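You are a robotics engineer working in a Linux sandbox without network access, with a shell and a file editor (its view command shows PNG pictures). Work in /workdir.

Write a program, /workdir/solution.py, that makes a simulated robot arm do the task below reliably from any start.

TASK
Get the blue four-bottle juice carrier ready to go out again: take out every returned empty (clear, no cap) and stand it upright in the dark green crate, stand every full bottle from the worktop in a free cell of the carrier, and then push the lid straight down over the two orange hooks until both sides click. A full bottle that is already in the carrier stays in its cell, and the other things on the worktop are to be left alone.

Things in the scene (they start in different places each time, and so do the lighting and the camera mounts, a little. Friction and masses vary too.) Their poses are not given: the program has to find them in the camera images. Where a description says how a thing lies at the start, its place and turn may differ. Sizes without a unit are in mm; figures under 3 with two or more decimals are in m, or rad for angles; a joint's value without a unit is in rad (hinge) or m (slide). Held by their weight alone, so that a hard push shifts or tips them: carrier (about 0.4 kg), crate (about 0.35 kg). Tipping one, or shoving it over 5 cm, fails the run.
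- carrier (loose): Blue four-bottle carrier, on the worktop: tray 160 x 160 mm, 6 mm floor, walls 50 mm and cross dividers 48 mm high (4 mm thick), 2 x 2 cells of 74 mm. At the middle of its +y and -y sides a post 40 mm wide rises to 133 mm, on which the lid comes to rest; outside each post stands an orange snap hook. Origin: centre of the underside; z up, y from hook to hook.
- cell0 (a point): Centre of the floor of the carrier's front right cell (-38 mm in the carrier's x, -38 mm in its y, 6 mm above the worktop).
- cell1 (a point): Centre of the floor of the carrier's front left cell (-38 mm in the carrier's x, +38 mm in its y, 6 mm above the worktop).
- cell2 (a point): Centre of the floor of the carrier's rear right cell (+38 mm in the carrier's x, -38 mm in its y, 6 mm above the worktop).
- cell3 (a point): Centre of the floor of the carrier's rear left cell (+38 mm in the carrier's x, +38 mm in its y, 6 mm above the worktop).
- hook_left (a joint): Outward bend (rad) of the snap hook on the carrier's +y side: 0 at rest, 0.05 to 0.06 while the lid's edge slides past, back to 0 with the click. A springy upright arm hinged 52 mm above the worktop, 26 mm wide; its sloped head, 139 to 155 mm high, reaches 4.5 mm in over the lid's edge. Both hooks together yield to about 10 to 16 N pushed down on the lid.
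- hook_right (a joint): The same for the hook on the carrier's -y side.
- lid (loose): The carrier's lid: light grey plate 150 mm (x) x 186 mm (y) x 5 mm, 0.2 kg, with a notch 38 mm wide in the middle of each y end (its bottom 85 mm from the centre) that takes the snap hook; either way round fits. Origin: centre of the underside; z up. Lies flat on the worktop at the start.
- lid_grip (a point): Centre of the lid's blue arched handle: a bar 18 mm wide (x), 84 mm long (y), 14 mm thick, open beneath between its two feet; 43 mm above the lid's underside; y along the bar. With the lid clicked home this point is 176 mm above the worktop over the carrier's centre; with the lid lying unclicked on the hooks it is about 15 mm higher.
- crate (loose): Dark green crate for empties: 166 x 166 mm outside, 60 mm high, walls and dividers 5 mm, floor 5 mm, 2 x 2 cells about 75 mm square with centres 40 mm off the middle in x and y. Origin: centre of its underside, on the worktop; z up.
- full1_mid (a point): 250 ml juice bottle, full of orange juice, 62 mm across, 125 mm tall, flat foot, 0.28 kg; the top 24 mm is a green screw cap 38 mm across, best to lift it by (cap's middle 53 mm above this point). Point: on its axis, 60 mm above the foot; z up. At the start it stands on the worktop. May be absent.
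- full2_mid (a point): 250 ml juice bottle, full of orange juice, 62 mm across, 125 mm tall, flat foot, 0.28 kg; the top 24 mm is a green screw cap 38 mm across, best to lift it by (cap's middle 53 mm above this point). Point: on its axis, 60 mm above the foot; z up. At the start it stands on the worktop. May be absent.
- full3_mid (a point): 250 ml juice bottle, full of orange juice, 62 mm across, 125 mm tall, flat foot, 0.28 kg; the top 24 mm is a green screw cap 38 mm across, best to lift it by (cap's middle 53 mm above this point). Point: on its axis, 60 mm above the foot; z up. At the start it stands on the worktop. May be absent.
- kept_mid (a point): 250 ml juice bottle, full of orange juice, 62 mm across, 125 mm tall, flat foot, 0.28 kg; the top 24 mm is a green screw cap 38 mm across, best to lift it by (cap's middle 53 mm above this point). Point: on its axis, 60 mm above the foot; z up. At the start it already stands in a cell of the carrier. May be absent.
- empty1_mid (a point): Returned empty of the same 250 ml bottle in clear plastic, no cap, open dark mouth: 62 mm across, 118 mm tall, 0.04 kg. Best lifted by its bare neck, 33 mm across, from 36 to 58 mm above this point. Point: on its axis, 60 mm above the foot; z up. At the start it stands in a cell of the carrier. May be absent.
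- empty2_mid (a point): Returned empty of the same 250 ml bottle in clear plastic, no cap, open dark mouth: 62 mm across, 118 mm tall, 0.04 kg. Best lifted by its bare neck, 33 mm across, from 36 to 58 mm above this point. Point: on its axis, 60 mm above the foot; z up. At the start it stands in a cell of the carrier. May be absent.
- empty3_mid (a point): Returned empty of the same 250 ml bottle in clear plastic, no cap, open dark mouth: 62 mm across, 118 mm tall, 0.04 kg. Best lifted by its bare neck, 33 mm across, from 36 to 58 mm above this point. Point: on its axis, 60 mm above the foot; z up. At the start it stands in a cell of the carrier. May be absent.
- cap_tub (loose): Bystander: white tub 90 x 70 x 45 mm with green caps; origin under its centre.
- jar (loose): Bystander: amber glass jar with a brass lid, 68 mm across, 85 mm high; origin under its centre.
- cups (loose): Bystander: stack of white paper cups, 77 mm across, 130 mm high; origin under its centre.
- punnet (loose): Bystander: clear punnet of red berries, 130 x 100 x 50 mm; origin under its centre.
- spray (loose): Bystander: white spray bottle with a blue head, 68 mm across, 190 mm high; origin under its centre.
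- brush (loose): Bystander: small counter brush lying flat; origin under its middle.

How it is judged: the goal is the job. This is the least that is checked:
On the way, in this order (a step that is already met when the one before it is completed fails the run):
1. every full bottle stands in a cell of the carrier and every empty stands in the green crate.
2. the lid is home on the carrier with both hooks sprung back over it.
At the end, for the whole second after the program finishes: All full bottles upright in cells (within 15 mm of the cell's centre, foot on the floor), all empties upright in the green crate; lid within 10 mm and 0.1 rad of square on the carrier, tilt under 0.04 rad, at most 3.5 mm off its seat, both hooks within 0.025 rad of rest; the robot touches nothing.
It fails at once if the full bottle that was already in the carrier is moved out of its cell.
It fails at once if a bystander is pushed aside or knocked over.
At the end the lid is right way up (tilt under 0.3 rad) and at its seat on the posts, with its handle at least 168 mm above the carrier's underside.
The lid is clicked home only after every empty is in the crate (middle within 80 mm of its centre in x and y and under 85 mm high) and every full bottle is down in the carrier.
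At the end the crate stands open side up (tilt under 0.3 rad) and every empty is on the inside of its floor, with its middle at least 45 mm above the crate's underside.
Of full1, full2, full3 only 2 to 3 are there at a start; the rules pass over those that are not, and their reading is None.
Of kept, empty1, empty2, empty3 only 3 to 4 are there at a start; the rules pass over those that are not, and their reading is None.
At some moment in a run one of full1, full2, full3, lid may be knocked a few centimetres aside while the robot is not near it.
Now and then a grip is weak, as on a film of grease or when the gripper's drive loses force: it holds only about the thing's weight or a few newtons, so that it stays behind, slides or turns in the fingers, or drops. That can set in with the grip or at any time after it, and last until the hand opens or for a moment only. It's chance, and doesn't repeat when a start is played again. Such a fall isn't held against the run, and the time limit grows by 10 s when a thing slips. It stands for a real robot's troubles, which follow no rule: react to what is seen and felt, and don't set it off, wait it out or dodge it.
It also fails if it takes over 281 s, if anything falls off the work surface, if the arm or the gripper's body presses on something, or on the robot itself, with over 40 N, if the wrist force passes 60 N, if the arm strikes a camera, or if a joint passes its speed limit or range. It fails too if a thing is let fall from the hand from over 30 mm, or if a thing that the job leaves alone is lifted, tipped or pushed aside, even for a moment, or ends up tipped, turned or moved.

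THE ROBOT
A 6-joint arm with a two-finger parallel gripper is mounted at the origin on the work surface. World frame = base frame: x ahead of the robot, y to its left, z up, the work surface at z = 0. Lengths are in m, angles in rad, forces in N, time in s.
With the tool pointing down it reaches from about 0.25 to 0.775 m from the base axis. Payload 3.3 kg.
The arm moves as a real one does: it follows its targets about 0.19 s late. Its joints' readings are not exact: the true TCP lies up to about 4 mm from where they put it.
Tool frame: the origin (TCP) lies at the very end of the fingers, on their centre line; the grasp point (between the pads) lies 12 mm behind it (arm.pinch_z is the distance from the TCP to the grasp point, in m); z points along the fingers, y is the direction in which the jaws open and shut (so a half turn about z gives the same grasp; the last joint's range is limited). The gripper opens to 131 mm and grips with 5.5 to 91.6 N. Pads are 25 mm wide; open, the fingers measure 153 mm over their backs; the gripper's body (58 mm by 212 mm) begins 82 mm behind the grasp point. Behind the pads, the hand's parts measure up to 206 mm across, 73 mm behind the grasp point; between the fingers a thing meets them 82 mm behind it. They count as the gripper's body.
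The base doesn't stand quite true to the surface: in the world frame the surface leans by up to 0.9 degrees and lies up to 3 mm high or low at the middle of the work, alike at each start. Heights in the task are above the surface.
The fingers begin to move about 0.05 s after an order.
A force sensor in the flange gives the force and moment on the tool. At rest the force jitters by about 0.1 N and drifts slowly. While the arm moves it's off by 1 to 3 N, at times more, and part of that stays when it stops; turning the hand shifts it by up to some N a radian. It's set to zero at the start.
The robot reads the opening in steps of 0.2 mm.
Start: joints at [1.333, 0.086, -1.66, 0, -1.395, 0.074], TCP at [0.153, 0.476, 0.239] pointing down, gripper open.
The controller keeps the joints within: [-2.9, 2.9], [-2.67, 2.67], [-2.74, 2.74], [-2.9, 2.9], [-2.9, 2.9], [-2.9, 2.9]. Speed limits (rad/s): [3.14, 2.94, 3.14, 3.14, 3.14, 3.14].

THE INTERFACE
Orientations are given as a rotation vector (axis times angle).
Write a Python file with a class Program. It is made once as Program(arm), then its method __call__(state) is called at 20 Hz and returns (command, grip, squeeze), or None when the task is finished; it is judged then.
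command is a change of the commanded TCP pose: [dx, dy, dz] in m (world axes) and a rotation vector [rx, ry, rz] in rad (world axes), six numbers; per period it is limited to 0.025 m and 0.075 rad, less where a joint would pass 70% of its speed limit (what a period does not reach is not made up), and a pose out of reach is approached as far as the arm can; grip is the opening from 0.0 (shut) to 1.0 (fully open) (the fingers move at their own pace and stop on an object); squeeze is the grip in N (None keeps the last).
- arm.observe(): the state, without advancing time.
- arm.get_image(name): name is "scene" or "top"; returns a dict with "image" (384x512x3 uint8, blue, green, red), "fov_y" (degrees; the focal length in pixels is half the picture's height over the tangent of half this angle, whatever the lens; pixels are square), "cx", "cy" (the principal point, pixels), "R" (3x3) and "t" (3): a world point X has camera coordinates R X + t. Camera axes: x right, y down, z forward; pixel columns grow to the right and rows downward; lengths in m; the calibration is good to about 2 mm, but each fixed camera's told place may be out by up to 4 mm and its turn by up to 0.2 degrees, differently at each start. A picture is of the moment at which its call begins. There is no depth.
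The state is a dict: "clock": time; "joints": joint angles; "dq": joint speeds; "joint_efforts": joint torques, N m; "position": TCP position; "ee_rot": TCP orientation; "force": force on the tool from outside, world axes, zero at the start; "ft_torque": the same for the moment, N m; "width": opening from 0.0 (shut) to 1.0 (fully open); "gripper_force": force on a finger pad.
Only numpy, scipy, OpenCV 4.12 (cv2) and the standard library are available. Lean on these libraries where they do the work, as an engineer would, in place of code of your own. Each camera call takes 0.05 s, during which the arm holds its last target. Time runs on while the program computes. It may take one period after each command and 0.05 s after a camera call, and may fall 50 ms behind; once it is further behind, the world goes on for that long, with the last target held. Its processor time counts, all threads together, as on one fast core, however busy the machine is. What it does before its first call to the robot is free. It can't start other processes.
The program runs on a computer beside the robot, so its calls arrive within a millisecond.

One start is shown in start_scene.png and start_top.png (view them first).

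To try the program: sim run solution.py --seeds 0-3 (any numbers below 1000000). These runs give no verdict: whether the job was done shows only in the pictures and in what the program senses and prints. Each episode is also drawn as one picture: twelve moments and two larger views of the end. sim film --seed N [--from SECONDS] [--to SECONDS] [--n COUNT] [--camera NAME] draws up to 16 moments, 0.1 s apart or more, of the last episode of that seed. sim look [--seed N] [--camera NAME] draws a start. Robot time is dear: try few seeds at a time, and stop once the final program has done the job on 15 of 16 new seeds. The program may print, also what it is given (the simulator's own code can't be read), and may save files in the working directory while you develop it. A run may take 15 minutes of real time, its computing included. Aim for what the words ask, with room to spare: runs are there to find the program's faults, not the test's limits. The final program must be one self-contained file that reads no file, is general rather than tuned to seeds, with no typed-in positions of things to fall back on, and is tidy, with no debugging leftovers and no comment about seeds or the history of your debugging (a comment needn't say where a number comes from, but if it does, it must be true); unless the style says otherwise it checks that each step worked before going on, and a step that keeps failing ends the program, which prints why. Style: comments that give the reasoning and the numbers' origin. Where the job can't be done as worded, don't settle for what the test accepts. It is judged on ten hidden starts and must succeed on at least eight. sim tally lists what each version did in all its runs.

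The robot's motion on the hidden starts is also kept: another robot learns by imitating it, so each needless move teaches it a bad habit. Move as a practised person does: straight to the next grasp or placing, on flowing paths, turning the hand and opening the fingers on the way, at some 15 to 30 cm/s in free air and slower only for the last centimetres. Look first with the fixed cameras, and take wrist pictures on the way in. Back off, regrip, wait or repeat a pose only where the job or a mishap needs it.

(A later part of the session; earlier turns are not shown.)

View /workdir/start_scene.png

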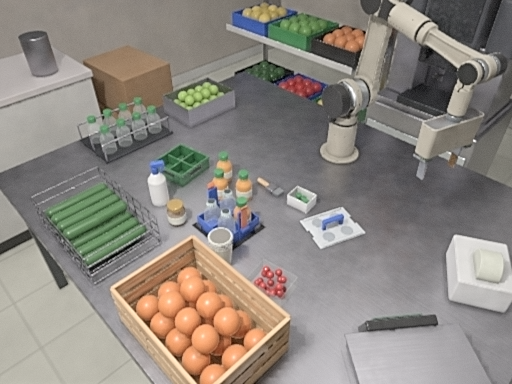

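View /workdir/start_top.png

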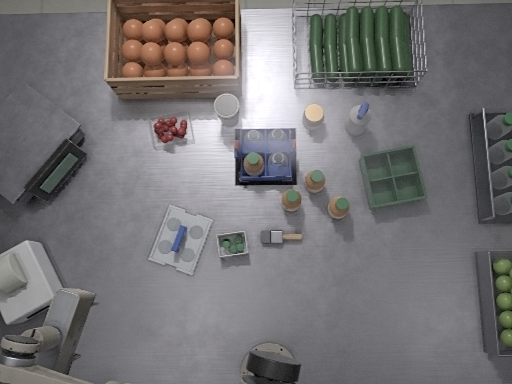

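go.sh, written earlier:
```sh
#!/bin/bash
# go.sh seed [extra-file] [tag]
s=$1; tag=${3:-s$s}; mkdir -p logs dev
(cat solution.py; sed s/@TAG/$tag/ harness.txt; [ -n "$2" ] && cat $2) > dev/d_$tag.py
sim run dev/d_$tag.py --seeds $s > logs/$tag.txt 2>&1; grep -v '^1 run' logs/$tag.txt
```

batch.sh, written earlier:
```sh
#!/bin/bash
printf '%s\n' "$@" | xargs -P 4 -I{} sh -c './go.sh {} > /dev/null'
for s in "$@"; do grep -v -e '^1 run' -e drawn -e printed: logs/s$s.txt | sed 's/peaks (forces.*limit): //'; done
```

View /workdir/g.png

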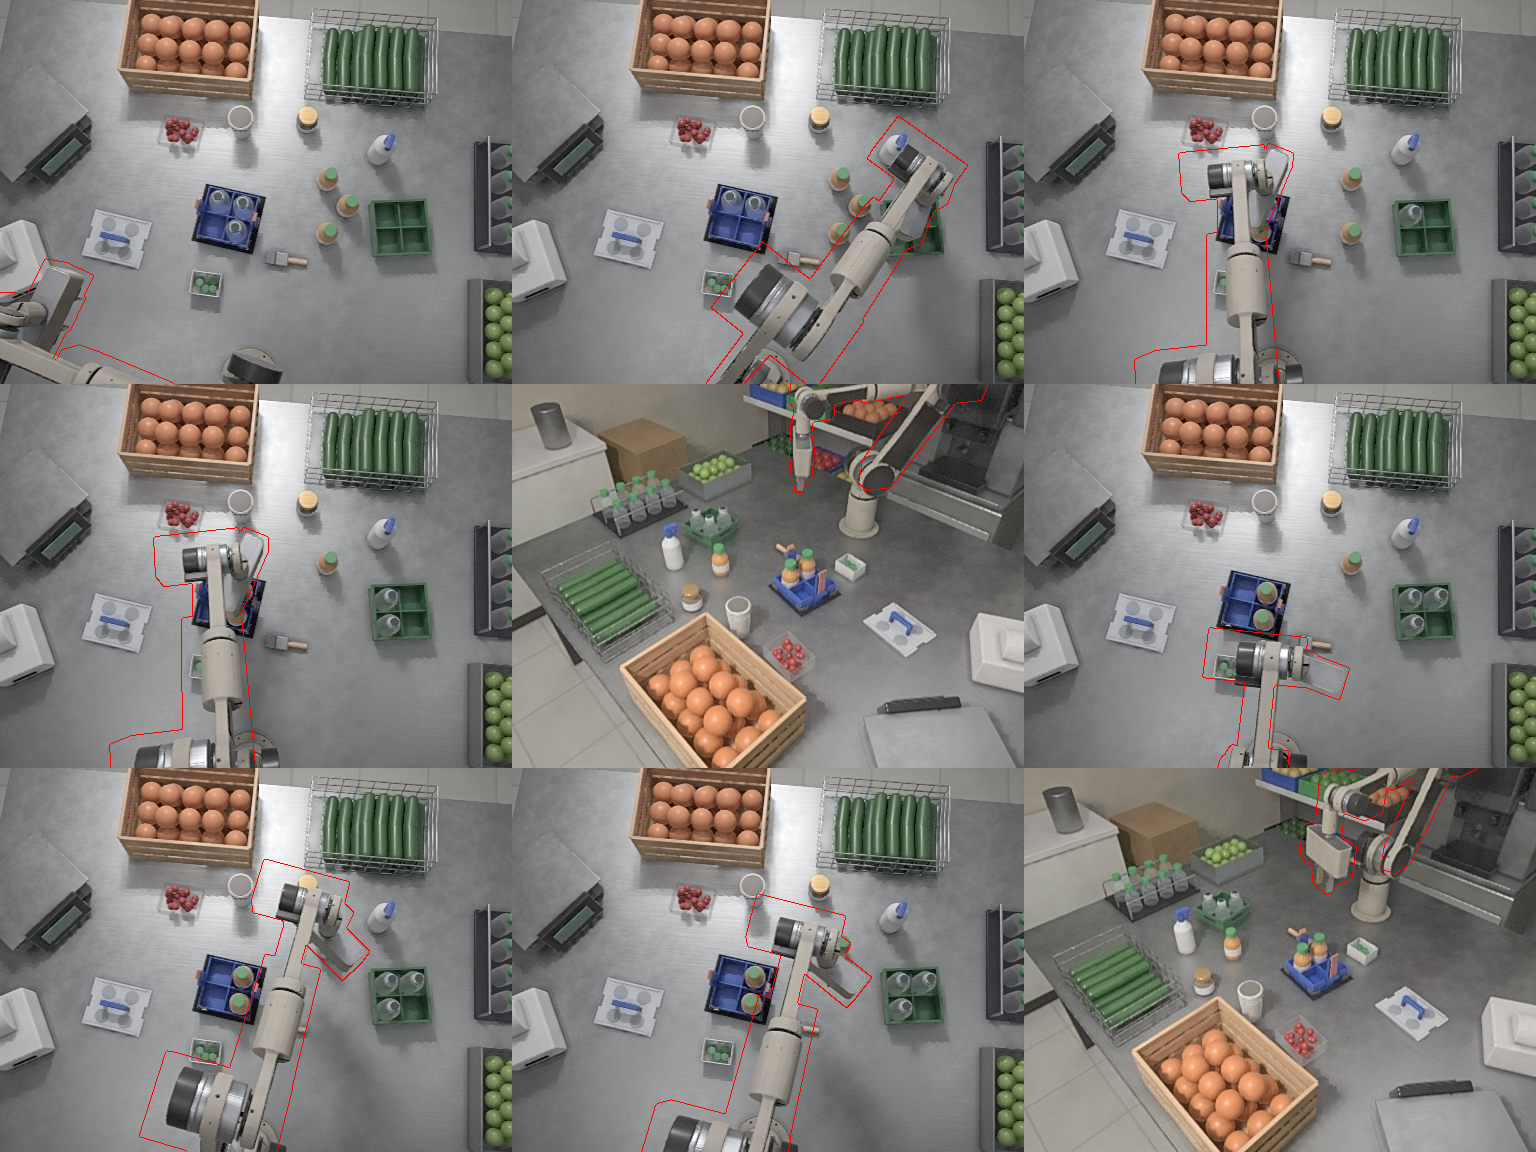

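```bash
cd /workdir && wc -l solution.py && sed -n 1,520p solution.py
```

```bash
cd /workdir && sed -n 520,900p solution.py
```

```bash
cd /workdir && sed -n 900,1400p solution.py; cat harness.txt go.sh batch.sh t16.py x_drop.txt dv.py lg.py
```

```text
1465 solution.py
"""Refill the juice carrier: empties to the crate, full bottles to the cells, lid clicked home.

Things are found by fitting their known outlines to the top camera's picture.  That camera's
told pose can be out by more than a cell's 6 mm of play, so the hand is fitted too, in pictures
taken on the way, which ties what the camera sees to what the joints read.  The job is written
as generators that yield one command per period; whatever goes wrong raises a Mishap, after
which the arm clears the view, looks again and carries on from what it finds.

Lengths are in m, angles in rad, forces in N.  Sizes of things are those of the task sheet
unless a comment says otherwise.  A flat pose is (x, y, yaw); "axes" are rotation matrices.
"""
import math
from dataclasses import dataclass
from functools import cached_property

import cv2
import numpy as np
from scipy.spatial.transform import Rotation

cv2.setNumThreads(1)

PERIOD = 0.05
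FULL_OPENING = 0.131
PINCH = 0.012  # from the fingertips (the TCP) back to the grasp point
UP = np.array([0.0, 0.0, 1.0])
QUADRANTS = np.array([[-1, -1], [-1, 1], [1, -1], [1, 1]])

# Arm geometry, fitted to logged joint and TCP readings; the wrist length is read off pictures.
UPPER_ARM, FOREARM, SIDE_OFFSET = 0.392, 0.473, 0.037
WRIST_LENGTH, SHOULDER_HEIGHT = 0.375, 0.306

BOTTLE_RADIUS, BOTTLE_MIDDLE = 0.031, 0.060
CAP_MIDDLE = 0.116      # where a cap's colour centres: between its middle and its brighter top face
BOTTLE_GRIP = 0.104     # fingertips above the foot: pads on the cap or neck, 8 mm off the shoulder
LID_GRIP = 0.031        # fingertips above the lid's underside: grasp point mid-handle
LID_RADIUS, LID_SEAT, HOOK_TOP = 0.120, 0.133, 0.155
SPRAY_TOP = 0.190
CLUTTER_TOP = 0.131     # a bottle in a cell; only the hooks, the spray and a raised lid are taller
HEADROOM = 0.016

BOTTLE_OPENING = 0.060  # 11 mm each side of a cap, and still clear of the next cell's bottle
BODY_OPENING = 0.084    # the same gaps round a bottle's body
LID_OPENING = 0.070
# Contact with this arm is stiff and it answers 0.2 s late, so a bottle's grip is the fuse: firm
# enough to carry, light enough to slide before the wrist's limit.  The firm grip is for what
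# must not pivot between the pads: the lid on the hooks, and a level bottle held by its end.
EMPTY_SQUEEZE, FULL_SQUEEZE, FIRM_SQUEEZE = 10.0, 16.0, 40.0
TOUCH_FORCE = 7.0       # twice the force sensor's error in motion
SEAT_FORCE = 25.0       # well over the hooks' 16 N plus the lid's 2 N weight

CRUISE, ACCELERATION, TURN_RATE = 0.27, 0.8, 0.95
MAX_LEAN = 0.85         # of the hand, beyond which its body gets too near the worktop
MAX_ROUNDS = 10


class Mishap(Exception):
    """A step did not go as planned; look again, first at the site if given, and go on from there."""

    def __init__(self, reason, site=None):
        super().__init__(reason)
        self.site = site


class Blocked(Mishap):
    """The hand, or what it holds, met something on the way down."""


class WeakGrip(Mishap):
    """The pads press less than they were told to."""


class GiveUp(Exception):
    """The job cannot be finished."""


# ---------------------------------------------------------------- geometry

def surface(xy):
    """Height of the worktop as the joints read it, from touching it with the fingertips."""
    return -0.0003 + 0.0047 * np.asarray(xy)[..., 1]


def at(xy, height):
    """The points at a height above the worktop."""
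    xy = np.asarray(xy, float)[..., :2]
    return np.concatenate([xy, (surface(xy) + height)[..., None]], axis=-1)


def turn(yaw):
    c, s = np.cos(yaw), np.sin(yaw)
    return np.array([[c, -s], [s, c]])


def rotation(vector):
    return Rotation.from_rotvec(vector).as_matrix()


def yawed(yaw):
    return rotation(np.multiply.outer(yaw, UP))


def aligning(a, b):
    """The least rotation that takes direction a to direction b."""
    return Rotation.align_vectors([b], [a])[0].as_matrix()


def place(pose, local):
    return np.asarray(local) @ turn(pose[2]).T + pose[:2]


def dist(a, b):
    """Distance in plan."""
    return np.linalg.norm(np.asarray(a)[..., :2] - np.asarray(b)[..., :2], axis=-1)


def unit(v):
    return v / np.linalg.norm(v, axis=-1, keepdims=True)


def grid(*axes):
    return np.stack(np.meshgrid(*axes, indexing="ij"), axis=-1)


def ring(radius, count=24):
    angle = np.arange(count) * 2 * np.pi / count
    return radius * np.c_[np.cos(angle), np.sin(angle)]


def half_turn(angle):
    """The smallest equivalent of an angle, for things that look alike turned half round."""
    return (angle + np.pi / 2) % np.pi - np.pi / 2


def hand_axes(yaw):
    """The hand pointing down, its jaws opening along the given heading."""
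    c, s = np.cos(yaw), np.sin(yaw)
    return np.array([[-s, c, 0.0], [c, s, 0.0], [0.0, 0.0, -1.0]])


def jaw_yaw(axes):
    return np.arctan2(axes[1, 1], axes[0, 1])


def either_way(axes):
    """The two hand attitudes that give the same grasp."""
    return [axes, axes * [-1, -1, 1]]


def arm_angles(wrist):
    """Base heading, upper arm's lean and elbow bend that put the wrist at these points."""
    reach = np.hypot(wrist[..., 0], wrist[..., 1])
    rise = wrist[..., 2] - SHOULDER_HEIGHT
    base = np.arctan2(wrist[..., 1], wrist[..., 0]) + SIDE_OFFSET / reach
    cosine = (reach ** 2 + rise ** 2 - UPPER_ARM ** 2 - FOREARM ** 2) / (2 * UPPER_ARM * FOREARM)
    bend = np.arccos(np.clip(cosine, -1, 1))
    lean = np.arctan2(reach, rise) - np.arctan2(FOREARM * np.sin(bend), UPPER_ARM + FOREARM * np.cos(bend))
    return np.stack([base, lean, bend], axis=-1)


def joint_angles(points, axes):
    """All six joints, up to sign, for each of a run of TCP poses."""
    arm = arm_angles(points - axes[:, :, 2] * WRIST_LENGTH)
    forearm = Rotation.from_euler("ZY", np.c_[arm[:, 0], arm[:, 1] + arm[:, 2]])
    return np.c_[arm, (forearm.inv() * Rotation.from_matrix(axes * [-1, -1, 1])).as_euler("ZYZ")]


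def within_range(joints):
    """Inside the joint limits, and clear of the stretched elbow and the straight wrist."""
    return np.all((joints > [-2.7, -2.5, 0.3, -2.0, 0.3, -2.7]) & (joints < [2.7, 2.5, 2.6, 2.0, 2.7, 2.7]))


def in_work_area(xy):
    """Roughly the arm's reach, short of the racks and boxes that line the worktop."""
    return xy[0] > 0.05 and 0.15 < np.hypot(xy[0], xy[1]) < 0.87 and abs(xy[1]) < 0.61


# ---------------------------------------------------------------- pictures

class View:
    """One picture: its projection, and colour channels scaled so that the worktop is grey 100."""

    def __init__(self, shot, shift=(0.0, 0.0)):
        image = shot["image"]
        self.R, self.t = shot["R"], shot["t"]
        self.eye = -self.R.T @ self.t
        self.focal = image.shape[0] / 2 / np.tan(np.radians(shot["fov_y"]) / 2)
        self.centre = np.array([shot["cx"], shot["cy"]]) + shift
        worktop = at(grid(np.linspace(0.25, 0.75, 15), np.linspace(-0.5, 0.5, 30)), 0.0)
        grey = np.median(self.sample(image, worktop), axis=(0, 1))
        b, g, r = (channel * np.float32(100.0 / level) for channel, level in zip(cv2.split(image), grey))
        self.b, self.g = b, g
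        self.luma = 0.114 * b + 0.587 * g + 0.299 * r
        self.warmth = r - b
        self.greenness = g - (r + b) / 2  # near zero for grey and for juice alike
        # Hues as a share of the light, which is blurred about as much as the cameras blur colour.
        light = cv2.GaussianBlur(self.luma, (0, 0), 1.3) + 15
        self.green = (g - np.maximum(r, b)) / light
        self.blue = (b - np.maximum(r, g)) / light
        self.orange = np.minimum(r - g, (r - b) / 2) / light
        self.hidden = np.zeros(self.luma.shape, np.uint8)  # pixels that the arm covers

    @cached_property
    def slopes(self):
        """Brightness gradient per pixel, as a share of the light."""
        smooth = np.log(cv2.GaussianBlur(self.luma, (0, 0), 0.7) + 20)
        return np.dstack([cv2.Sobel(smooth, cv2.CV_32F, 1, 0), cv2.Sobel(smooth, cv2.CV_32F, 0, 1)]) / 8

    def project(self, points):
        q = points @ self.R.T + self.t
        return self.centre + self.focal * q[..., :2] / q[..., 2:]

    def lift(self, pixels, height):
        """Plan position of what is seen at these pixels, given its height."""
        uv = (np.asarray(pixels) - self.centre) / self.focal
        ray = np.concatenate([uv, np.ones_like(uv[..., :1])], axis=-1) @ self.R
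        xy = np.zeros_like(uv)
        for _ in range(2):
            xy = self.eye[:2] + ray[..., :2] * ((surface(xy) + height - self.eye[2]) / ray[..., 2])[..., None]
        return xy

    def regauge(self, xy, assumed, height):
        """Plan position of something first placed at an assumed height, given its true height."""
        return self.lift(self.project(at(xy, assumed)), height)

    @staticmethod
    def read(channel, pixels):
        flat = pixels.astype(np.float32).reshape(-1, pixels.shape[-2], 2)
        values = cv2.remap(channel, flat, None, cv2.INTER_LINEAR, borderMode=cv2.BORDER_REPLICATE)
        return values.reshape(pixels.shape[:-1] + channel.shape[2:])

    def sample(self, channel, points):
        return self.read(channel, self.project(points))

    def blobs(self, mask, height, least, most=np.inf):
        """Plan positions of the pixels of each patch in the work area, largest patch first."""
        _, labels, stats, _ = cv2.connectedComponentsWithStats(mask.astype(np.uint8))
        found = []
        for label, (x, y, w, h, area) in enumerate(stats):
            if label and least <= area <= most:
                xy = self.lift(np.argwhere(labels[y:y + h, x:x + w] == label)[:, ::-1] + [x, y], height)
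                if in_work_area(xy.mean(axis=0)):
                    found.append(xy)
        return sorted(found, key=len, reverse=True)

    def mask(self, solids):
        """The pixels covered by convex solids, each given by its corners."""
        mask = np.zeros(self.luma.shape, np.uint8)
        for corners in solids:
            cv2.fillConvexPoly(mask, cv2.convexHull(self.project(corners).round().astype(np.int32)), 255)
        return mask

    def sees(self, xy, height, radius):
        """Whether a level disc is wholly in view."""
        return not self.sample(self.hidden, at(xy + np.vstack([ring(radius), [0, 0]]), height)).any()

    def visible(self, edges, origin, axes, hidden=None):
        """The parts of an edge set that are in view; None if these are under a quarter of it."""
        hidden = self.hidden if hidden is None else hidden
        parts = [(outline[self.sample(hidden, origin + outline[:, :3] @ axes.T) == 0], *rest) for outline, *rest in edges]
        enough = sum(len(part[0]) for part in parts) > sum(len(edge[0]) for edge in edges) / 4
        return [part for part in parts if len(part[0])] if enough else None


def box(origin, axes, *sides):
    return origin + grid(*sides).reshape(-1, 3) @ axes.T


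def arm_solids(tcp, axes):
    """The arm as boxes, sized from pictures with a little to spare: hand and fingers first."""
    wrist = tcp - axes[:, 2] * WRIST_LENGTH
    base, lean, _ = arm_angles(wrist)
    plane = yawed(base)
    shoulder = plane @ [0.0, -SIDE_OFFSET, SHOULDER_HEIGHT]
    elbow = shoulder + plane @ [np.sin(lean), 0.0, np.cos(lean)] * UPPER_ARM

    def bar(start, end, *sides):
        return np.vstack([box(start, plane, *sides), box(end, plane, *sides)])

    return [box(tcp, axes, (-0.036, 0.036), (-0.113, 0.113), (-0.085, -0.21)),
            box(tcp, axes, (-0.016, 0.016), (-0.046, 0.046), (0.0, -0.09)),
            box(tcp, axes, (-0.032, 0.032), (-0.032, 0.032), (-0.21, -0.34)),
            box(wrist, plane, (-0.045, 0.045), (-0.015, 0.17), (-0.045, 0.045)),
            bar(wrist, elbow, (-0.02, 0.02), (0.04, 0.09), (-0.03, 0.04)),
            bar(0.6 * wrist + 0.4 * elbow, elbow, (-0.02, 0.02), (0.0, 0.11), (-0.04, 0.05)),
            box(elbow, plane, (-0.07, 0.07), (0.0, 0.22), (-0.06, 0.06)),
            bar(shoulder, elbow, (-0.05, 0.05), (0.09, 0.15), (-0.05, 0.05))]


# ---------------------------------------------------------------- fitting outlines

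# An outline has one row per sample: x, y, z and the outward normal's x, y, in the thing's frame.
# An edge set lists (outline, channel, sign, contrast): going outward the channel steps up (1),
# down (-1) or either way (0), and a step of that contrast earns half marks.

def rectangle(half_x, half_y, height, centre=(0, 0), corner=0.004, step=0.006):
    def spread(half):
        return np.linspace(corner - half, half - corner, int(2 * (half - corner) / step) + 2)

    rows = []
    for side in (-1, 1):
        rows += [(side * half_x, y, height, side, 0) for y in spread(half_y)]
        rows += [(x, side * half_y, height, 0, side) for x in spread(half_x)]
    return np.array(rows) + [*centre, 0, 0, 0]


def circle(radius, height, centre=(0, 0), count=24):
    return np.c_[centre + ring(radius, count), np.full(count, height), ring(1.0, count)]


def cell_rims(pitch, half, height):
    return np.vstack([rectangle(half, half, height, q * pitch) for q in QUADRANTS])


def notched_plate():
    plate = rectangle(0.075, 0.093, 0.005)
    plate[np.abs(plate[:, 0]) < 0.019, 1] *= 0.085 / 0.093
    return plate


def hand_outline(inset, height):
    """The hand's 58 x 212 mm shell with its rounded corners; the short ends count double."""
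    half, radius = np.array([0.029, 0.106]) - inset, 0.012 - inset
    sides = rectangle(*half, height, corner=radius, step=0.004)
    corners = [circle(radius, height, q * (half - radius), 16) for q in QUADRANTS]
    return np.vstack([sides, sides[sides[:, 3] == 0]]
                     + [c[(c[:, 3:] * q > 0.1).all(axis=1)] for c, q in zip(corners, QUADRANTS)])


# Measured in pictures: the black mat fixed under the carrier, the lid's four grey discs, the
# dark mouth of an empty, and the heights above the TCP of the hand's shell and its grey top.
CARRIER_EDGES = [(cell_rims(0.039, 0.037, 0.049), "b", 1, 15),
                 (rectangle(0.080, 0.080, 0.050), "b", -1, 15),
                 (rectangle(0.095, 0.0995, 0.001, step=0.003), "luma", 1, 30)]
CRATE_EDGES = [(cell_rims(0.04025, 0.03775, 0.060), "g", 1, 10),
               (rectangle(0.083, 0.083, 0.060), "greenness", -1, 5)]
LID_EDGES = [(notched_plate(), "luma", 0, 15),
             (np.vstack([circle(0.021, 0.005, q * 0.038) for q in QUADRANTS]), "luma", 1, 5),
             (rectangle(0.009, 0.042, 0.047, corner=0.002, step=0.003), "warmth", 1, 15)]
MOUTH_EDGES = [(circle(0.0125, 0.118), "luma", 1, 15)]
HAND_TOP, HAND_SHELL, HAND_SHELL_BOTTOM = hand_outline(0.0035, 0.206), hand_outline(0.0, 0.205), 0.1045

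# Scores (0 to 1) between what the real things and what their look-alikes reach in pictures.
TRAY_SCORE, LID_SCORE, MOUTH_SCORE, STRAY_SCORE = 0.18, 0.30, 0.48, 0.40


def edge_scores(view, edges, origin, axes, moves):
    """How well the edges match the picture after each small move (shift, rotation vector).

    The picture is read once along each sample's normal; a move only picks from that profile.
    """
    per_pixel, half_step = 6, 3
    total, count = 0.0, 0
    for outline, channel, sign, contrast in edges:
        arm = outline[:, :3] @ axes.T
        outward = outline[:, 3:] @ axes[:, :2].T
        pixels = view.project(origin + arm)
        jacobian = (view.project((origin + arm)[:, None] + 1e-4 * np.eye(3)) - pixels[:, None]) / 1e-4
        across = unit(np.einsum("ni,nij->nj", np.cross(axes[:, 2], outward), jacobian)[:, ::-1] * [1, -1])
        gain = np.einsum("nij,nj->ni", jacobian, across)
        facing = np.sign(np.sum(gain * outward, axis=1, keepdims=True))
        across, gain = across * facing, gain * facing
        shifts = moves @ (np.c_[gain, np.cross(arm, gain)].T * per_pixel)
        reach = int(np.abs(shifts).max()) + half_step + 1
        offsets = np.arange(-reach, reach + 1) / per_pixel
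        profile = view.read(getattr(view, channel), pixels[:, None] + across[:, None] * offsets[:, None])
        step = profile[:, 2 * half_step:] - profile[:, :-2 * half_step]
        step = step * sign if sign else np.abs(step)
        response = step / (np.abs(step) + contrast)
        index = (shifts + (reach - half_step + 0.5)).astype(np.intp) + np.arange(len(outline)) * response.shape[1]
        total = total + response.ravel()[index].sum(axis=1)
        count += len(outline)
    return total / count


def flat_moves(span, yaw_span=0.0, count=11):
    shifts = np.linspace(-span, span, count)
    yaws = np.linspace(-yaw_span, yaw_span, 7) if yaw_span else [0.0]
    return grid(shifts, shifts, [0.0], [0.0], [0.0], yaws).reshape(-1, 6)


def fit(view, edges, pose, span, yaw_span=0.0, height=0.0, rounds=3):
    """Best flat pose near the given one, by ever finer grids, and its score."""
    pose = np.array(pose, float)
    for _ in range(rounds):
        moves = flat_moves(span, yaw_span)
        scores = edge_scores(view, edges, at(pose, height), yawed(pose[2]), moves)
        pose += moves[scores.argmax(), [0, 1, 5]]
        span, yaw_span = span / 3, yaw_span / 3
    return pose, scores.max()


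def fit_in_space(score, origin, axes, spreads):
    """Refine a pose by ever narrower sampling of score(origin, axes, moves)."""
    draws = np.random.default_rng(0).normal(size=(500, 6)) * spreads
    for shrink in 0.7 ** np.arange(7):
        scores = score(origin, axes, draws * shrink)
        move = draws[np.argsort(scores)[-10:]].mean(axis=0) * shrink
        origin, axes = origin + move[:3], rotation(move[3:]) @ axes
    return (origin, axes), scores.max()


def best(fits, least=-np.inf):
    """Of (pose, score) pairs the highest-scoring pose, if that is good enough."""
    pose, score = max(fits, key=lambda found: found[1], default=(None, -np.inf))
    return pose if score > least else None


def bottle_silhouette(view, middles, axes, full):
    """Pixels on the outlines of bottles with these middles and foot-to-top axes, and the normals."""
    # Height, radius and slope of the side, read off pictures of lying bottles.
    neck, top = (0.019, 0.125) if full else (0.0165, 0.118)
    side = [(z, BOTTLE_RADIUS, 0.0) for z in np.linspace(0.005, 0.065, 7)]
    side += [(0.073, 0.030, -0.3), (0.080, 0.027, -0.6), (0.088, 0.0215, -0.7), (0.103, neck, 0.0), (0.113, neck, 0.0)]
    z, radius, slope = np.array(side + [(0.0, BOTTLE_RADIUS, 0.0)] * 3 + [(top, neck, 0.0)] * 2).T
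    pixels = view.project(middles)
    along = (view.project(middles + 1e-3 * axes) - pixels) / 1e-3
    size = radius * view.focal / (middles @ view.R[2] + view.t[2])[:, None]
    end_on = np.abs(np.sum(axes * unit(middles - view.eye), axis=1, keepdims=True)) + 1e-3
    # Each cross-section appears as an ellipse; `phase` is the sine of where the outline touches it.
    phase = np.clip(-slope * end_on / np.sqrt(np.maximum(1 - end_on ** 2, 1e-3)), -1, 1)
    phase[:, len(side):] = -0.5, -0.85, -0.98, 0.7, 0.97  # round the foot and the top
    girth = np.sqrt(1 - phase ** 2)
    ahead = unit(along + 1e-9)[:, None]
    spine = pixels[:, None] + (z - BOTTLE_MIDDLE)[:, None] * along[:, None] + (size * end_on * phase)[..., None] * ahead
    points, normals = [], []
    for across in (ahead[..., ::-1] * [1, -1], ahead[..., ::-1] * [-1, 1]):
        points.append(spine + (size * girth)[..., None] * across)
        normals.append(unit((phase / end_on)[..., None] * ahead + girth[..., None] * across))
    return np.hstack(points), np.hstack(normals)


def bottle_scores(view, first, middles, axes, full):
    """Evidence for bottles at these poses that were not there in the camera's first picture."""
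    middles, axes = np.broadcast_arrays(middles, axes)
    points, normals = bottle_silhouette(view, middles, axes, full)

    def edge(picture):
        slope = picture.read(picture.slopes, points)
        return np.sum(slope * normals, axis=2) ** 2 / (np.sum(slope ** 2, axis=2) + 0.03 ** 2)

    evidence = np.where(view.read(view.hidden, points) > 0, 0.2, edge(view) * (1 - 0.7 * edge(first))).mean(axis=1)
    if not full:
        return evidence
    # A full one also has juice just inside its outline, below and above the label, and a green cap.
    step = view.read(view.orange, points - 2 * normals) - view.read(view.orange, points + 2 * normals)
    colours = [view.sample(channel, (middles + z * axes)[:, None])[:, 0] > 0.06
               for channel, z in ((view.orange, -0.052), (view.orange, 0.015), (view.green, 0.055))]
    return 0.5 * evidence + 0.4 * np.clip(step / 0.15, -1, 1).mean(axis=1) + 0.2 * np.mean(colours, axis=0)


# ---------------------------------------------------------------- finding things

@dataclass(eq=False)
class Tray:
    pose: np.ndarray
    edges: list
    pitch: float
    floor: float
    rim: float

    @property
    def cells(self):
        return place(self.pose, QUADRANTS * self.pitch)


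@dataclass(eq=False)
class Bottle:
    """A bottle standing on the worktop, or in a cell of a tray."""
    full: bool
    xy: np.ndarray
    tray: Tray = None
    cell: int = None

    @property
    def floor(self):
        return self.tray.floor if self.tray else 0.0

    @property
    def marks(self):
        """A colour, and points on the thing that show it."""
        return "green", at(self.xy + ring(0.009, 6), np.tile([0.110, 0.122], 3))


@dataclass(eq=False)
class Stray:
    """A bottle that has fallen over; axis points from its foot to its top."""
    full: bool
    middle: np.ndarray
    axis: np.ndarray


@dataclass(eq=False)
class Lid:
    origin: np.ndarray
    axes: np.ndarray

    @classmethod
    def flat(cls, pose, height=0.0):
        return cls(at(pose, height), yawed(pose[2]))

    @property
    def xy(self):
        return self.origin[:2]

    @property
    def yaw(self):
        return np.arctan2(self.axes[1, 0], self.axes[0, 0])

    @property
    def height(self):
        return self.origin[2] - surface(self.xy)

    @property
    def tilt(self):
        return np.arccos(min(self.axes[2, 2], 1.0))

    @property
    def on_worktop(self):
        return self.height < 0.005 and self.tilt < 0.06
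```

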